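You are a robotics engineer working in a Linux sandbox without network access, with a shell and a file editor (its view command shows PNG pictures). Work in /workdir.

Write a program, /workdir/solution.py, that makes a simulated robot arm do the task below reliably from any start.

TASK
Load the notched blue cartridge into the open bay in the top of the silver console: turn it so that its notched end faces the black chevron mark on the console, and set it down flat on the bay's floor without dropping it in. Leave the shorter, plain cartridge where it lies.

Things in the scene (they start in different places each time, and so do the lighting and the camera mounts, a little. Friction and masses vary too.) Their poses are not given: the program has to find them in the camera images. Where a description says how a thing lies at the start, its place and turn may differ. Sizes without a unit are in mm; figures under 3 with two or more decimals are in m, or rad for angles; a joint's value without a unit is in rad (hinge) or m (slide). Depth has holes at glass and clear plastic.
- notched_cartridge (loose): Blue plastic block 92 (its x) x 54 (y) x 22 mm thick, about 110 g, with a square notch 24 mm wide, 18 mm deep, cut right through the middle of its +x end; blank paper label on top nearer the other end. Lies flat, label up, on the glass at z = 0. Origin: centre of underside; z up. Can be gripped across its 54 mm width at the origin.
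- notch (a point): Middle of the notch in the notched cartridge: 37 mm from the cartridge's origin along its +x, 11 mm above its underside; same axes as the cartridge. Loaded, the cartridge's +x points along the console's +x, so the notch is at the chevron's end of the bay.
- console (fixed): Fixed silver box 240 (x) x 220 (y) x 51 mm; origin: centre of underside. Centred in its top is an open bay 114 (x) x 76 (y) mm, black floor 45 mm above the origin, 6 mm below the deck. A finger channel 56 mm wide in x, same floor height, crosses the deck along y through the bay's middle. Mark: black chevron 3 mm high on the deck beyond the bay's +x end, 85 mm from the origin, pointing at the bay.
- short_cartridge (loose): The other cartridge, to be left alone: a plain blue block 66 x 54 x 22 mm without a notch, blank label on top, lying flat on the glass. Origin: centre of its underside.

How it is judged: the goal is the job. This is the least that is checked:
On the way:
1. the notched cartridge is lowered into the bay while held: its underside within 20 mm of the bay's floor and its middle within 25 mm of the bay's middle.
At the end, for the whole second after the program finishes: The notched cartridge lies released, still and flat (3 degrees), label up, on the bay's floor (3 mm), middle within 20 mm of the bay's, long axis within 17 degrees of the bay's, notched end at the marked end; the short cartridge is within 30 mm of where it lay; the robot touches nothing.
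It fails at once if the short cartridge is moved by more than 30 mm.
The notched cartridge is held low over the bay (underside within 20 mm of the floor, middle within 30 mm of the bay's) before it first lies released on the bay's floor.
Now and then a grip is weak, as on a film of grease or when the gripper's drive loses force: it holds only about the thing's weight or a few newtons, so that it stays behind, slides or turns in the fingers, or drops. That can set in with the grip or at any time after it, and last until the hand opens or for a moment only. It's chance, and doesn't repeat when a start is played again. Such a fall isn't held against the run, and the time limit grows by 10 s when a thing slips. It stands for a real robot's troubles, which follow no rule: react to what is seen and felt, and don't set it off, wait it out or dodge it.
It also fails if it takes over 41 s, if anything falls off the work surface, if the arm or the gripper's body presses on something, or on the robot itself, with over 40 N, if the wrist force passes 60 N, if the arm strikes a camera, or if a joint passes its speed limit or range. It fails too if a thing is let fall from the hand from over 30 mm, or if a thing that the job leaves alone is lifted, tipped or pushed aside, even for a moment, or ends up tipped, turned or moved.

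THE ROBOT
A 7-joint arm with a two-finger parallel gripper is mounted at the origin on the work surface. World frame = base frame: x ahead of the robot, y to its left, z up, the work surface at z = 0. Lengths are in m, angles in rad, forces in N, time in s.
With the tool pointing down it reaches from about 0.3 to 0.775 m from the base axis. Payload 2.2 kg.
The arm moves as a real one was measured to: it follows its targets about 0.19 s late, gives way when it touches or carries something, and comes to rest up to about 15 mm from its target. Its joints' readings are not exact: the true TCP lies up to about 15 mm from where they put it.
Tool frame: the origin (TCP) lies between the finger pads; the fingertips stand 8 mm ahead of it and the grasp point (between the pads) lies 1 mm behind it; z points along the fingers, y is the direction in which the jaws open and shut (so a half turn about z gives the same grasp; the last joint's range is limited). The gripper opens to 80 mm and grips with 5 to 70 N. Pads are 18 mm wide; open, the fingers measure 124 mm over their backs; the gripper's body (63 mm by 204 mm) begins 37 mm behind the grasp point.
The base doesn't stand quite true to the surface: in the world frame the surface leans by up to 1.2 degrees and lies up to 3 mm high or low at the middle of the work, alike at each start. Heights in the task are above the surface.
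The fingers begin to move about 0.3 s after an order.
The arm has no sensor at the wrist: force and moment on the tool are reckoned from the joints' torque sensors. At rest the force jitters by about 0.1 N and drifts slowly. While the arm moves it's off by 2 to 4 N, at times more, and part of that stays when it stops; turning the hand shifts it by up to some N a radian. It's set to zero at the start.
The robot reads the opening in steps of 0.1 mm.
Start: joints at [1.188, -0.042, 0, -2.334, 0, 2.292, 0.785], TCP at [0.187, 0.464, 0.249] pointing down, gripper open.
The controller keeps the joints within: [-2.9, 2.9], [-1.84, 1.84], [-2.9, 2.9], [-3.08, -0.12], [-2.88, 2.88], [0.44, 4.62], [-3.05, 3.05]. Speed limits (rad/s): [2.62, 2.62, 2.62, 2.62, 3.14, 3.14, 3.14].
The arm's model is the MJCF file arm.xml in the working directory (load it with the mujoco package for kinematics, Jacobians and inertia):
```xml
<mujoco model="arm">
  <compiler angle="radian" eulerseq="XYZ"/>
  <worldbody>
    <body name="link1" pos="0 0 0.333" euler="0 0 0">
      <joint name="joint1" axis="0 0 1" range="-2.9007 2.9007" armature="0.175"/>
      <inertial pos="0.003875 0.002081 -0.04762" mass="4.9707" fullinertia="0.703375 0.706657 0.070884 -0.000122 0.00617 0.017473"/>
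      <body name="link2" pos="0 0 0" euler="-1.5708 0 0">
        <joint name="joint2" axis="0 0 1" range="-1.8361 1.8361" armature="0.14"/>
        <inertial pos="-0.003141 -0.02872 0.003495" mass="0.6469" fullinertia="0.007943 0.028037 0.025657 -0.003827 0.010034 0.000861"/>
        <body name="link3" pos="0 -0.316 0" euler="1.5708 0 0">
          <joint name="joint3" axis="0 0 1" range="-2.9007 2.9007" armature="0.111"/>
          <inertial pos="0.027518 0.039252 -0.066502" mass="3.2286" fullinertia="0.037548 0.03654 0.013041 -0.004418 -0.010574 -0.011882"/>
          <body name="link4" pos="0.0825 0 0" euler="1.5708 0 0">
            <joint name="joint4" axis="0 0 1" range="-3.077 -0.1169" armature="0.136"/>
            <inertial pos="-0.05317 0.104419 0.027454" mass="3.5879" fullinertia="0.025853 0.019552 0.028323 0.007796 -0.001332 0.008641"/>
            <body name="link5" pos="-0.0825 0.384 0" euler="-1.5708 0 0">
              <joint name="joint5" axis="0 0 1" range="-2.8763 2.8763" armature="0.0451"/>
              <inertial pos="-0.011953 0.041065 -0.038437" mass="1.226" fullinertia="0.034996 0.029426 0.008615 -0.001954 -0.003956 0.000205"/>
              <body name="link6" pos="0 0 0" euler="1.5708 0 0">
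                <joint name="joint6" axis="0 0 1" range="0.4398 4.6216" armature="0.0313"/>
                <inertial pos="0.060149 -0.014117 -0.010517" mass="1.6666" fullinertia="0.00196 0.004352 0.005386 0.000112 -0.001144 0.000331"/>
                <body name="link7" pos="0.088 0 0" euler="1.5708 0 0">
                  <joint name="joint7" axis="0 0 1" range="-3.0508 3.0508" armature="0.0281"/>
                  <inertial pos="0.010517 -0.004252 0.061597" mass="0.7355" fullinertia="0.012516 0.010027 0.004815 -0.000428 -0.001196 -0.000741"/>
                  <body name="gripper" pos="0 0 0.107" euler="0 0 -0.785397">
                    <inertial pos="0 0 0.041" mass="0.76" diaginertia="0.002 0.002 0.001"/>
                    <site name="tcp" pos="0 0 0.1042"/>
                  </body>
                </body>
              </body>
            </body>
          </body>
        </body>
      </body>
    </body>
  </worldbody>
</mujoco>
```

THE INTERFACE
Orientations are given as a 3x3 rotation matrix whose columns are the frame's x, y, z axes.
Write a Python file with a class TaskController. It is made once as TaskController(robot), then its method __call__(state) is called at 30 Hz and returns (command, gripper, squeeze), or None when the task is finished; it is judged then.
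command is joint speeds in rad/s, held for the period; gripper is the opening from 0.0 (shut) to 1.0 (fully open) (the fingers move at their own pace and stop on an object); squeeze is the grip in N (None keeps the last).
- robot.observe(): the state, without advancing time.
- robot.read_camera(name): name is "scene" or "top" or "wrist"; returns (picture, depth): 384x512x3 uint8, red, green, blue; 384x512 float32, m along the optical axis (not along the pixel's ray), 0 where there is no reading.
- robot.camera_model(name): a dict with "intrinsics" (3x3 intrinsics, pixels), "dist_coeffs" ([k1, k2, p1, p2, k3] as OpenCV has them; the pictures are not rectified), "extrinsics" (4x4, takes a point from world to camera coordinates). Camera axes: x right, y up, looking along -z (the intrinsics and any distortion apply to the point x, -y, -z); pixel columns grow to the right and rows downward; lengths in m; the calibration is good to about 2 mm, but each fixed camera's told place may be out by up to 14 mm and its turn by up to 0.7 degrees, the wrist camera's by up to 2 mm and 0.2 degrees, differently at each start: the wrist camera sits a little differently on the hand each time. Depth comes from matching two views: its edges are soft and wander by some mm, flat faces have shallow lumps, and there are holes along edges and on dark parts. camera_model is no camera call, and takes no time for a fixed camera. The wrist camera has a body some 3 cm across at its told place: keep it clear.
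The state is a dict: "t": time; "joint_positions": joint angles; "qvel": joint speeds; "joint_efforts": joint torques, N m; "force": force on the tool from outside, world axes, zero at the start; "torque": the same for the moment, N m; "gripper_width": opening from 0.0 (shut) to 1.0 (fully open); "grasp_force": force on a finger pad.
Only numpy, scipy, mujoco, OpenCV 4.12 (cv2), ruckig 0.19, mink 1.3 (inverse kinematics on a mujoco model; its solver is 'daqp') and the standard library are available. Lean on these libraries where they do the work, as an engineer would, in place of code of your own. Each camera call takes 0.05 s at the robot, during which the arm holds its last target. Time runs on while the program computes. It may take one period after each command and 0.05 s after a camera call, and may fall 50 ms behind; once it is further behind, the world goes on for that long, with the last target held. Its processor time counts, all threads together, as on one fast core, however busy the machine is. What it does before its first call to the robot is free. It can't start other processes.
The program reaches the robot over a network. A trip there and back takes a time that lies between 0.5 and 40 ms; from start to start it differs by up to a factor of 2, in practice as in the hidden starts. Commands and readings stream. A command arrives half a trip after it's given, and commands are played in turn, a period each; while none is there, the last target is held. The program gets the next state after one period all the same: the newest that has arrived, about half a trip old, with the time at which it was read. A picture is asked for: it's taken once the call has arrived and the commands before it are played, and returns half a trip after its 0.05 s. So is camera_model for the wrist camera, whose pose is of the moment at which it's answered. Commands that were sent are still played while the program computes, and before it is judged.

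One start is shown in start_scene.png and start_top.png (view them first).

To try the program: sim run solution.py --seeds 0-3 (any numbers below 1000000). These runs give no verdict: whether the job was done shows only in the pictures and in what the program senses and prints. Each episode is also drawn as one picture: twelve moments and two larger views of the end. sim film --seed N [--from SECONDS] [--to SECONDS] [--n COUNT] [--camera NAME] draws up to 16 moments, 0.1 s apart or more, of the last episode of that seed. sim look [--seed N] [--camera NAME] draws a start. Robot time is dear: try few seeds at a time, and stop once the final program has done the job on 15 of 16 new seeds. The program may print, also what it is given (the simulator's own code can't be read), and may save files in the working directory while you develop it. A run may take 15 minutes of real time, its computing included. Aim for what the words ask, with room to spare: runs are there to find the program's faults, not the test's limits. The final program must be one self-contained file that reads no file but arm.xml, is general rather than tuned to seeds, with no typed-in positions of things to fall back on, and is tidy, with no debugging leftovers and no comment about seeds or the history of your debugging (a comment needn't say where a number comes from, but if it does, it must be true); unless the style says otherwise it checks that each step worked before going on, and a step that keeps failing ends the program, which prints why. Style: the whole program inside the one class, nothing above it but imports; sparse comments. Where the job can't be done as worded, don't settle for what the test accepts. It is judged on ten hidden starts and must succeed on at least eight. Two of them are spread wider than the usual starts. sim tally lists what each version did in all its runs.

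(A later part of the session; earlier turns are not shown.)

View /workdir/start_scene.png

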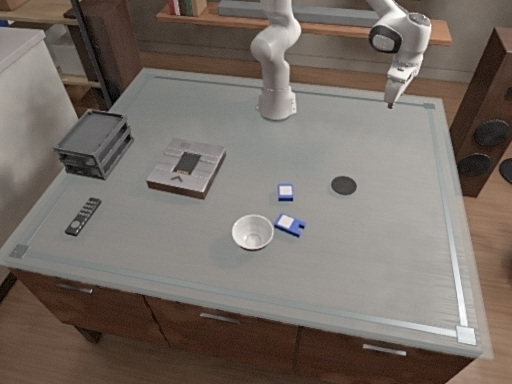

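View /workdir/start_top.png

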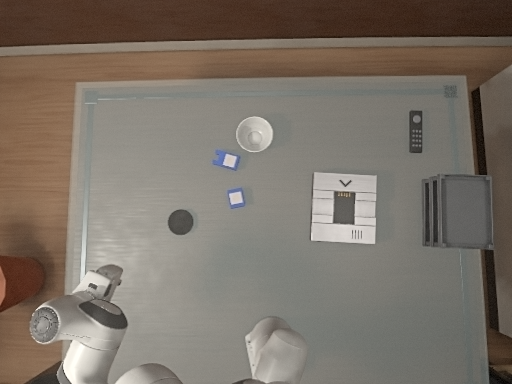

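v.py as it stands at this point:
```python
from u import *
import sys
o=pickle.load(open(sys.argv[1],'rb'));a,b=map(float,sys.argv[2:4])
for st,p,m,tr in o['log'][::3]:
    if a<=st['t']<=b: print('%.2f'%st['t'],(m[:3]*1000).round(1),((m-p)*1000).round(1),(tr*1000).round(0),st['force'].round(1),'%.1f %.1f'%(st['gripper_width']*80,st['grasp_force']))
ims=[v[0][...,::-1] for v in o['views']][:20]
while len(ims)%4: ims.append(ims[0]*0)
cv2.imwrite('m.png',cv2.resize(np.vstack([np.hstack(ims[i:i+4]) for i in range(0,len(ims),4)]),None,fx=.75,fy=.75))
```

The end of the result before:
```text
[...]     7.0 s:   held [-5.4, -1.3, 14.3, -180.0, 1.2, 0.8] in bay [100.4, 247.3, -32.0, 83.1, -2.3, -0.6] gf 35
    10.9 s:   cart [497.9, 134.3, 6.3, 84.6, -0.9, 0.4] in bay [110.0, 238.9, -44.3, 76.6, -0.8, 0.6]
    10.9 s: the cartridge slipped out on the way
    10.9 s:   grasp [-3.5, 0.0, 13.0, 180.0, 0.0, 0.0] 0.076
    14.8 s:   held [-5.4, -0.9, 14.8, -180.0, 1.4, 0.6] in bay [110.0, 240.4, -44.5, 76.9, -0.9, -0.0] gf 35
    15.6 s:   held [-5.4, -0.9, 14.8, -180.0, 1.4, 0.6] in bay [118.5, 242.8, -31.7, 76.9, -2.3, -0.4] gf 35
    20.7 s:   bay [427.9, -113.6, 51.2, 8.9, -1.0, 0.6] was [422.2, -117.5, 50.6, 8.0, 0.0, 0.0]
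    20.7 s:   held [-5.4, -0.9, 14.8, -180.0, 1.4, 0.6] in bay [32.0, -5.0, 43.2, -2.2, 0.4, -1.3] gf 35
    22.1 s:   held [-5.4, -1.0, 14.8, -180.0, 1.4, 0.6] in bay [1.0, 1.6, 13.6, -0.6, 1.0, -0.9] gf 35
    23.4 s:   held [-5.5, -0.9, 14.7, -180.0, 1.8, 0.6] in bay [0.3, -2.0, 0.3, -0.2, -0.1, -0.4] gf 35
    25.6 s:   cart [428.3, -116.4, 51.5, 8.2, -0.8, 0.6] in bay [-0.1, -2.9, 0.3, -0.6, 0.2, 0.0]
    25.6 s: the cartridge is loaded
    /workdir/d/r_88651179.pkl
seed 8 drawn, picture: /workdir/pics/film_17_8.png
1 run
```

```bash
cd /workdir; python v.py d/r_88173991.pkl 6.5 9.7 | awk '{print $1,$(NF-1),$NF}' | tr '\n' ';'; echo; python v.py d/r_88651179.pkl 6.8 11;  python v.py d/r_88591880.pkl 16.5 20
```

View /workdir/m.png

View /workdir/pics/film_17_8.png

```text
6.51 53.4 35.0;6.61 53.4 35.0;6.77 53.5 26.2;6.87 53.6 7.5;6.97 53.4 35.0;7.07 53.4 35.0;7.17 53.4 35.0;7.27 53.4 35.0;7.37 53.4 35.0;7.47 53.4 35.0;7.57 53.4 35.0;7.67 53.4 35.0;7.77 53.4 35.0;7.87 53.4 35.0;7.97 53.4 35.0;8.07 53.4 35.0;8.17 53.4 35.0;8.27 53.4 35.0;8.37 53.4 35.0;8.47 53.4 35.0;8.57 53.4 35.0;8.67 53.4 35.0;8.77 53.4 35.0;8.87 53.4 35.0;8.97 53.4 35.0;9.07 53.4 35.0;9.17 53.4 35.0;9.27 53.4 35.0;9.37 53.4 35.0;9.47 53.4 35.0;9.57 53.4 35.0;9.67 53.4 35.0;
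6.82 [484.9 135.6  31.4] [ 4.7  1.2 -9.2 -6.9 -1.1  7.9] [1. 1. 0. 0. 0. 0.] [ 4.7  9.4 -2.1] 53.4 35.0
6.92 [485.7 135.9  32.8] [ 5.5  1.5 -7.9 -7.   0.1 10.4] [1. 1. 0. 0. 0. 0.] [ 5.5  9.5 -2.3] 53.4 35.0
7.07 [485.7 136.   32.9] [ 5.5  1.5 -8.8 -7.   0.2 10.5] [0. 0. 0. 0. 0. 0.] [ 5.3  9.7 -2.9] 53.4 35.0
7.17 [485.7 136.   32.9] [  5.5   1.5 -15.6  -7.    0.2  10.5] [0. 0. 0. 0. 0. 0.] [ 5.3  9.7 -2.5] 53.4 35.0
7.27 [485.7 136.   33.2] [  5.5   1.5 -30.6  -6.6   0.2   9.9] [0. 0. 0. 0. 0. 0.] [ 5.2  9.5 -3.7] 53.4 35.0
7.37 [486.2 135.5  36.7] [  6.    1.  -47.   -1.9  -0.6   7.1] [0. 0. 0. 0. 0. 0.] [ 3.3  7.6 -3. ] 53.4 35.0
7.47 [488.  134.4  46.7] [  7.8  -0.  -55.3   3.4  -2.6   3.7] [0. 0. 0. 0. 0. 0.] [ 4.  10.9 -2.5] 53.4 35.0
7.57 [490.8 134.2  63.7] [ 10.6  -0.3 -49.6   5.6  -3.6   1.9] [0. 0. 0. 0. 0. 0.] [ 3.8 11.1 -1.6] 53.5 12.6
7.67 [493.3 135.1  84.1] [ 13.4   1.  -32.5   4.8  -1.1   3.3] [0. 0. 0. 0. 0. 0.] [ 4.1  9.6 -0.7] 53.5 8.3
7.77 [494.1 136.2 101.8] [ 15.    5.7 -14.9 -11.    4.3   8. ] [0. 0. 0. 0. 0. 0.] [ 3.7 10.3 -0.1] 36.0 0.0
7.87 [492.8 136.  112. ] [ 14.2  11.2  -4.7 -31.9   8.8  11.9] [0. 0. 0. 0. 0. 0.] [4.5 9.7 0.8] 16.0 0.0
7.97 [490.  133.6 114.6] [ 11.7  11.1  -2.1 -37.5   7.7  12.5] [0. 0. 0. 0. 0. 0.] [4.4 9.3 0.7] 2.3 0.0
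8.07 [486.9 130.1 113.3] [  8.6   7.6  -3.4 -28.2   4.    7.3] [0. 0. 0. 0. 0. 0.] [3.1 7.6 0.8] 0.4 0.0
8.17 [485.2 127.3 111.7] [  6.8   4.8  -5.  -22.    1.6   2.8] [0. 0. 0. 0. 0. 0.] [ 4.   8.5 -0.3] 0.4 0.0
8.27 [484.7 125.9 111.1] [  6.3   3.5  -5.6 -19.5   0.5   1.3] [0. 0. 0. 0. 0. 0.] [ 4.2  9.2 -1.2] 0.4 0.0
8.37 [484.7 125.6 111.1] [  6.4   3.1  -5.6 -18.3   0.    1.3] [0. 0. 0. 0. 0. 0.] [ 4.1  9.5 -1.1] 0.4 0.0
8.47 [484.7 125.6 111.1] [  6.4   3.1  -5.6 -17.6  -0.4   1.3] [0. 0. 0. 0. 0. 0.] [ 4.1  9.6 -0.8] 0.4 0.0
8.57 [484.7 125.5 111.1] [  6.4   3.1  -5.6 -17.   -0.7   1.4] [0. 0. 0. 0. 0. 0.] [ 3.8  9.3 -0.8] 0.4 0.0
8.67 [484.8 125.3 111.1] [  6.4   2.9  -5.6 -16.7  -1.1   1.4] [0. 0. 0. 0. 0. 0.] [ 4.   9.4 -0.7] 1.6 0.0
8.77 [484.9 125.  111.1] [  6.5   2.6  -5.6 -16.6  -1.5   1.4] [0. 0. 0. 0. 0. 0.] [ 4.   9.8 -0.4] 9.7 0.0
8.87 [484.9 124.7 111.1] [  6.6   2.2  -5.6 -16.5  -1.9   1.5] [0. 0. 0. 0. 0. 0.] [ 3.9 10.4 -0.4] 19.4 0.0
8.97 [485.  124.4 111.1] [  6.7   1.9  -5.6 -16.5  -2.2   1.5] [0. 0. 0. 0. 0. 0.] [ 4.4 10.5 -0.2] 29.3 0.0
9.07 [485.  124.2 111.1] [  6.7   1.8  -5.7 -16.2  -2.4   1.5] [0. 0. 0. 0. 0. 0.] [ 4.7 10.1 -0.5] 39.2 0.0
9.17 [485.  124.2 111. ] [  6.7   1.7  -5.7 -15.8  -2.4   1.4] [0. 0. 0. 0. 0. 0.] [ 4.8 10.  -0.5] 49.1 0.0
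9.27 [485.  124.2 111. ] [  6.7   1.7  -5.7 -15.4  -2.4   1.2] [0. 0. 0. 0. 0. 0.] [ 4.5 10.1 -0.6] 59.1 0.0
9.37 [485.  124.2 110.9] [  6.6   1.7  -6.1 -14.9  -2.3   1.1] [0. 0. 0. 0. 0. 0.] [ 4.5 10.1 -0.5] 66.6 0.0
9.47 [485.  124.2 110.9] [  6.6   1.7 -10.5 -14.5  -2.3   0.9] [0. 0. 0. 0. 0. 0.] [ 4.2 10.3 -0.5] 67.8 0.0
9.57 [485.1 124.1 111.1] [  6.7   1.6 -22.6 -13.3  -2.6   1.4] [0. 0. 0. 0. 0. 0.] [ 4.1 10.8 -1.5] 68.0 0.0
9.67 [485.7 124.1 113.5] [  7.4   1.6 -37.   -9.   -3.4   4.1] [0. 0. 0. 0. 0. 0.] [ 4.1 10.2 -1. ] 68.0 0.0
9.77 [485.5 124.3 120.7] [  7.2   1.8 -45.1  -0.9  -3.6   2.4] [0. 0. 0. 0. 0. 0.] [ 4.2  9.3 -0.8] 68.0 0.0
9.87 [485.2 124.8 133.9] [  6.8   2.3 -40.1   4.8  -2.1   0.1] [0. 0. 0. 0. 0. 0.] [ 3.  10.5 -2.3] 68.0 0.0
9.97 [485.4 125.5 150.4] [  5.3   1.2 -25.2  12.2   0.5   3. ] [0. 0. 0. 0. 0. 0.] [ 3.2  9.6 -0.7] 68.0 0.0
10.07 [485.4 125.9 164.2] [  2.5  -1.5 -12.   18.    4.7   8.7] [0. 0. 0. 0. 0. 0.] [ 2.5 10.2  1.7] 68.0 0.0
10.17 [485.4 126.4 171.6] [ -0.3  -4.  -10.1  20.3   8.3  13.5] [0. 0. 0. 0. 0. 0.] [3.3 9.3 0.5] 68.0 0.0
10.27 [486.  127.3 174. ] [ -2.4  -6.2 -19.5  21.3   8.4  14.5] [0. 0. 0. 0. 0. 0.] [ 4.3  9.3 -0.1] 74.1 0.0
10.37 [487.3 129.4 176.9] [ -3.9  -7.1 -29.4  21.7   7.2  11.3] [0. 0. 0. 0. 0. 0.] [ 2.8  8.5 -0.8] 79.2 0.0
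10.47 [490.3 132.6 183.8] [ -3.5  -7.  -30.3  22.2   5.6   7.4] [0. 0. 0. 0. 0. 0.] [ 4.4  9.9 -1.2] 79.9 0.0
10.57 [494.3 136.2 194.4] [ -0.9  -4.6 -21.2  19.7   5.9   6.1] [0. 0. 0. 0. 0. 0.] [ 3.1 10.6 -0.1] 80.0 0.0
10.67 [497.9 139.5 204.7] [  2.7  -1.3 -10.9  13.2   9.1   7. ] [0. 0. 0. 0. 0. 0.] [4.1 9.9 1. ] 80.0 0.0
10.77 [499.8 141.4 210.4] [ 4.6  0.5 -5.2  9.6 11.3  8.9] [0. 0. 0. 0. 0. 0.] [ 5.   9.7 -0.2] 80.0 0.0
10.87 [500.1 141.9 211.5] [ 5.   1.  -4.1  8.  11.8  9.4] [0. 0. 0. 0. 0. 0.] [ 4.8  8.9 -1.4] 80.0 0.0
16.57 [ 524.1 -193.1   71.3] [-1.3  0.6 -0.  -4.6 19.8 -1.9] [  0.   0.   0.   0. -14.   0.] [ 0.2  1.5 -0.2] 74.9 0.0
16.67 [ 524.1 -193.    71.2] [-1.3  0.6 -0.1 -4.8 19.5 -1.5] [  0.   0.   0.   0. -14.   0.] [ 0.2  1.1 -0.3] 66.8 0.0
16.77 [ 524.2 -193.    71.2] [-1.2  0.7 -0.1 -4.9 19.1 -1.2] [  0.   0.   0.   0. -14.   0.] [0.2 1.  0.5] 57.1 0.1
16.87 [ 524.2 -193.1   71.2] [-1.2  0.6 -0.1 -5.2 18.7 -1.1] [  0.   0.   0.   0. -14.   0.] [-0.3  1.4  1.6] 53.4 35.0
16.97 [ 524.3 -193.1   71.2] [-1.1  0.6 -0.2 -5.4 18.4 -0.9] [  0.   0.   0.   0. -14.   0.] [-0.3  1.3  1.8] 53.4 35.0
17.12 [ 524.3 -193.1   71.2] [-1.   0.5 -2.5 -5.7 17.8 -0.5] [  0.   0.   0.   0. -14.   0.] [-0.3  1.1  0.9] 53.6 3.7
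17.23 [ 524.4 -193.1   71.1] [ -1.    0.5 -10.1  -5.8  17.5  -0.3] [  0.   0.   0.   0. -14.   0.] [-0.5  1.3  0.6] 53.6 3.6
17.32 [ 524.8 -193.2   71.5] [ -0.6   0.4 -18.1  -5.7  16.8  -0.8] [  0.   0.   0.   0. -14.   0.] [-0.5  1.3 -0.7] 53.6 3.6
17.43 [ 526.4 -193.5   73.9] [  1.    0.2 -19.2  -5.5  12.3  -3.1] [  0.   0.   0.   0. -14.   0.] [ 0.4 -0.1 -1.3] 53.6 3.6
17.52 [ 528.9 -193.7   79.1] [  3.5  -0.1 -14.2  -5.5   3.6  -6.9] [  0.   0.   0.   0. -14.   0.] [-0.9  1.5 -0.7] 53.6 3.6
17.62 [ 531.3 -194.    84.4] [  5.9  -0.3  -8.9  -5.4  -5.3 -10.7] [  0.   0.   0.   0. -14.   0.] [ 1.   1.2 -1.2] 53.6 3.5
17.73 [ 532.7 -194.1   87.4] [  7.3  -0.4  -5.9  -5.3 -10.3 -12.9] [  0.   0.   0.   0. -14.   0.] [ 0.   1.1 -0.5] 53.4 3.5
17.82 [ 532.9 -194.1   88.1] [  7.6  -0.5  -5.2  -5.4 -11.5 -13.3] [  0.   0.   0.   0. -14.   0.] [ 0.4  1.3 -0.9] 42.7 0.3
17.98 [ 533.5 -194.3   89.5] [  8.1  -0.6  -3.8  -5.1 -13.6 -14.4] [  0.   0.   0.   0. -14.   0.] [-0.3  2.6  8.9] 13.0 31.6
18.07 [ 534.  -194.4   91.6] [  8.6  -0.8  -1.7  -5.4 -15.8 -14.5] [  0.   0.   0.   0. -14.   0.] [-0.3  1.1  0. ] 1.7 0.0
18.18 [ 533.5 -194.8   91.3] [  8.1  -1.1  -2.   -6.1 -15.  -13.9] [  0.   0.   0.   0. -14.   0.] [-0.4  1.  -0.8] 0.4 0.0
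18.27 [ 533.2 -195.1   91.2] [  7.8  -1.4  -2.1  -6.3 -14.4 -13.9] [  0.   0.   0.   0. -14.   0.] [-0.   1.1 -0.7] 6.6 0.0
18.38 [ 533.1 -195.3   91.2] [  7.7  -1.7  -2.1  -6.  -14.  -14.1] [  0.   0.   0.   0. -14.   0.] [ 0.3  1.1 -0.3] 16.0 0.0
18.48 [ 533.  -195.4   91.1] [  7.6  -1.8  -2.2  -5.6 -13.8 -14.1] [  0.   0.   0.   0. -14.   0.] [ 0.3  1.4 -0.4] 25.9 0.0
18.57 [ 533.  -195.4   91.1] [  7.6  -1.7  -2.2  -5.  -13.7 -14. ] [  0.   0.   0.   0. -14.   0.] [-0.2  1.  -0.7] 35.8 0.0
18.68 [ 533.  -195.4   91. ] [  7.6  -1.7  -2.3  -4.4 -13.5 -13.9] [  0.   0.   0.   0. -14.   0.] [-0.2  1.  -0.4] 45.9 0.0
18.77 [ 532.9 -195.4   90.9] [  7.5  -1.7  -2.4  -3.9 -13.5 -13.7] [  0.   0.   0.   0. -14.   0.] [-0.3  0.8 -0.6] 55.8 0.0
18.88 [ 532.9 -195.4   90.9] [  7.5  -1.7  -2.5  -3.3 -13.3 -13.5] [0. 0. 0. 0. 0. 0.] [-0.5  0.9 -0.4] 65.2 0.0
18.98 [ 532.8 -195.4   90.8] [  7.5  -1.8  -4.9  -2.8 -13.2 -13.4] [0. 0. 0. 0. 0. 0.] [-0.8  0.9 -0.6] 67.7 0.0
19.07 [ 532.8 -195.5   90.7] [  7.4  -1.8 -14.5  -2.1 -13.  -13.4] [0. 0. 0. 0. 0. 0.] [-0.9  0.9 -0.2] 68.0 0.0
19.18 [ 532.6 -195.6   91.2] [  7.3  -2.  -28.8   0.5 -11.6 -13.9] [0. 0. 0. 0. 0. 0.] [-0.7  0.9 -0.7] 68.0 0.0
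19.27 [ 532.6 -195.2   95.3] [  7.2  -1.6 -38.9   5.3  -9.2 -12.4] [0. 0. 0. 0. 0. 0.] [ 0.1  1.9 -0.9] 68.0 0.0
19.38 [ 533.2 -194.4  105.5] [  7.7  -0.7 -36.4   8.   -8.6 -10. ] [0. 0. 0. 0. 0. 0.] [ 0.5 -0.6 -1.9] 68.0 0.0
19.48 [ 534.  -193.9  119.9] [  8.1  -0.4 -23.5   9.1 -14.1  -9.9] [0. 0. 0. 0. 0. 0.] [ 1.2 -0.3  0.7] 68.0 0.0
19.57 [ 534.6 -193.7  132.7] [  8.2  -0.3 -11.3   9.1 -21.5 -10.3] [0. 0. 0. 0. 0. 0.] [ 0.3  1.2 -0.3] 68.0 0.0
19.68 [ 534.6 -193.4  140. ] [  7.7  -0.2  -9.9   9.1 -26.4 -10.4] [0. 0. 0. 0. 0. 0.] [0.5 0.7 0. ] 68.0 0.0
19.77 [ 533.9 -193.1  142.2] [  6.5  -0.  -19.8   9.1 -26.8 -10.5] [0. 0. 0. 0. 0. 0.] [-0.5  0.9 -0.1] 74.1 0.0
19.88 [ 533.  -192.6  144.1] [  5.1   0.3 -30.5   9.5 -23.3  -9.5] [0. 0. 0. 0. 0. 0.] [-1.2  1.2 -1.2] 79.2 0.0
19.98 [ 533.4 -192.2  150.8] [  4.9   0.6 -31.3   9.9 -19.8  -7.8] [0. 0. 0. 0. 0. 0.] [ 0.   0.8 -0.9] 79.9 0.0
```

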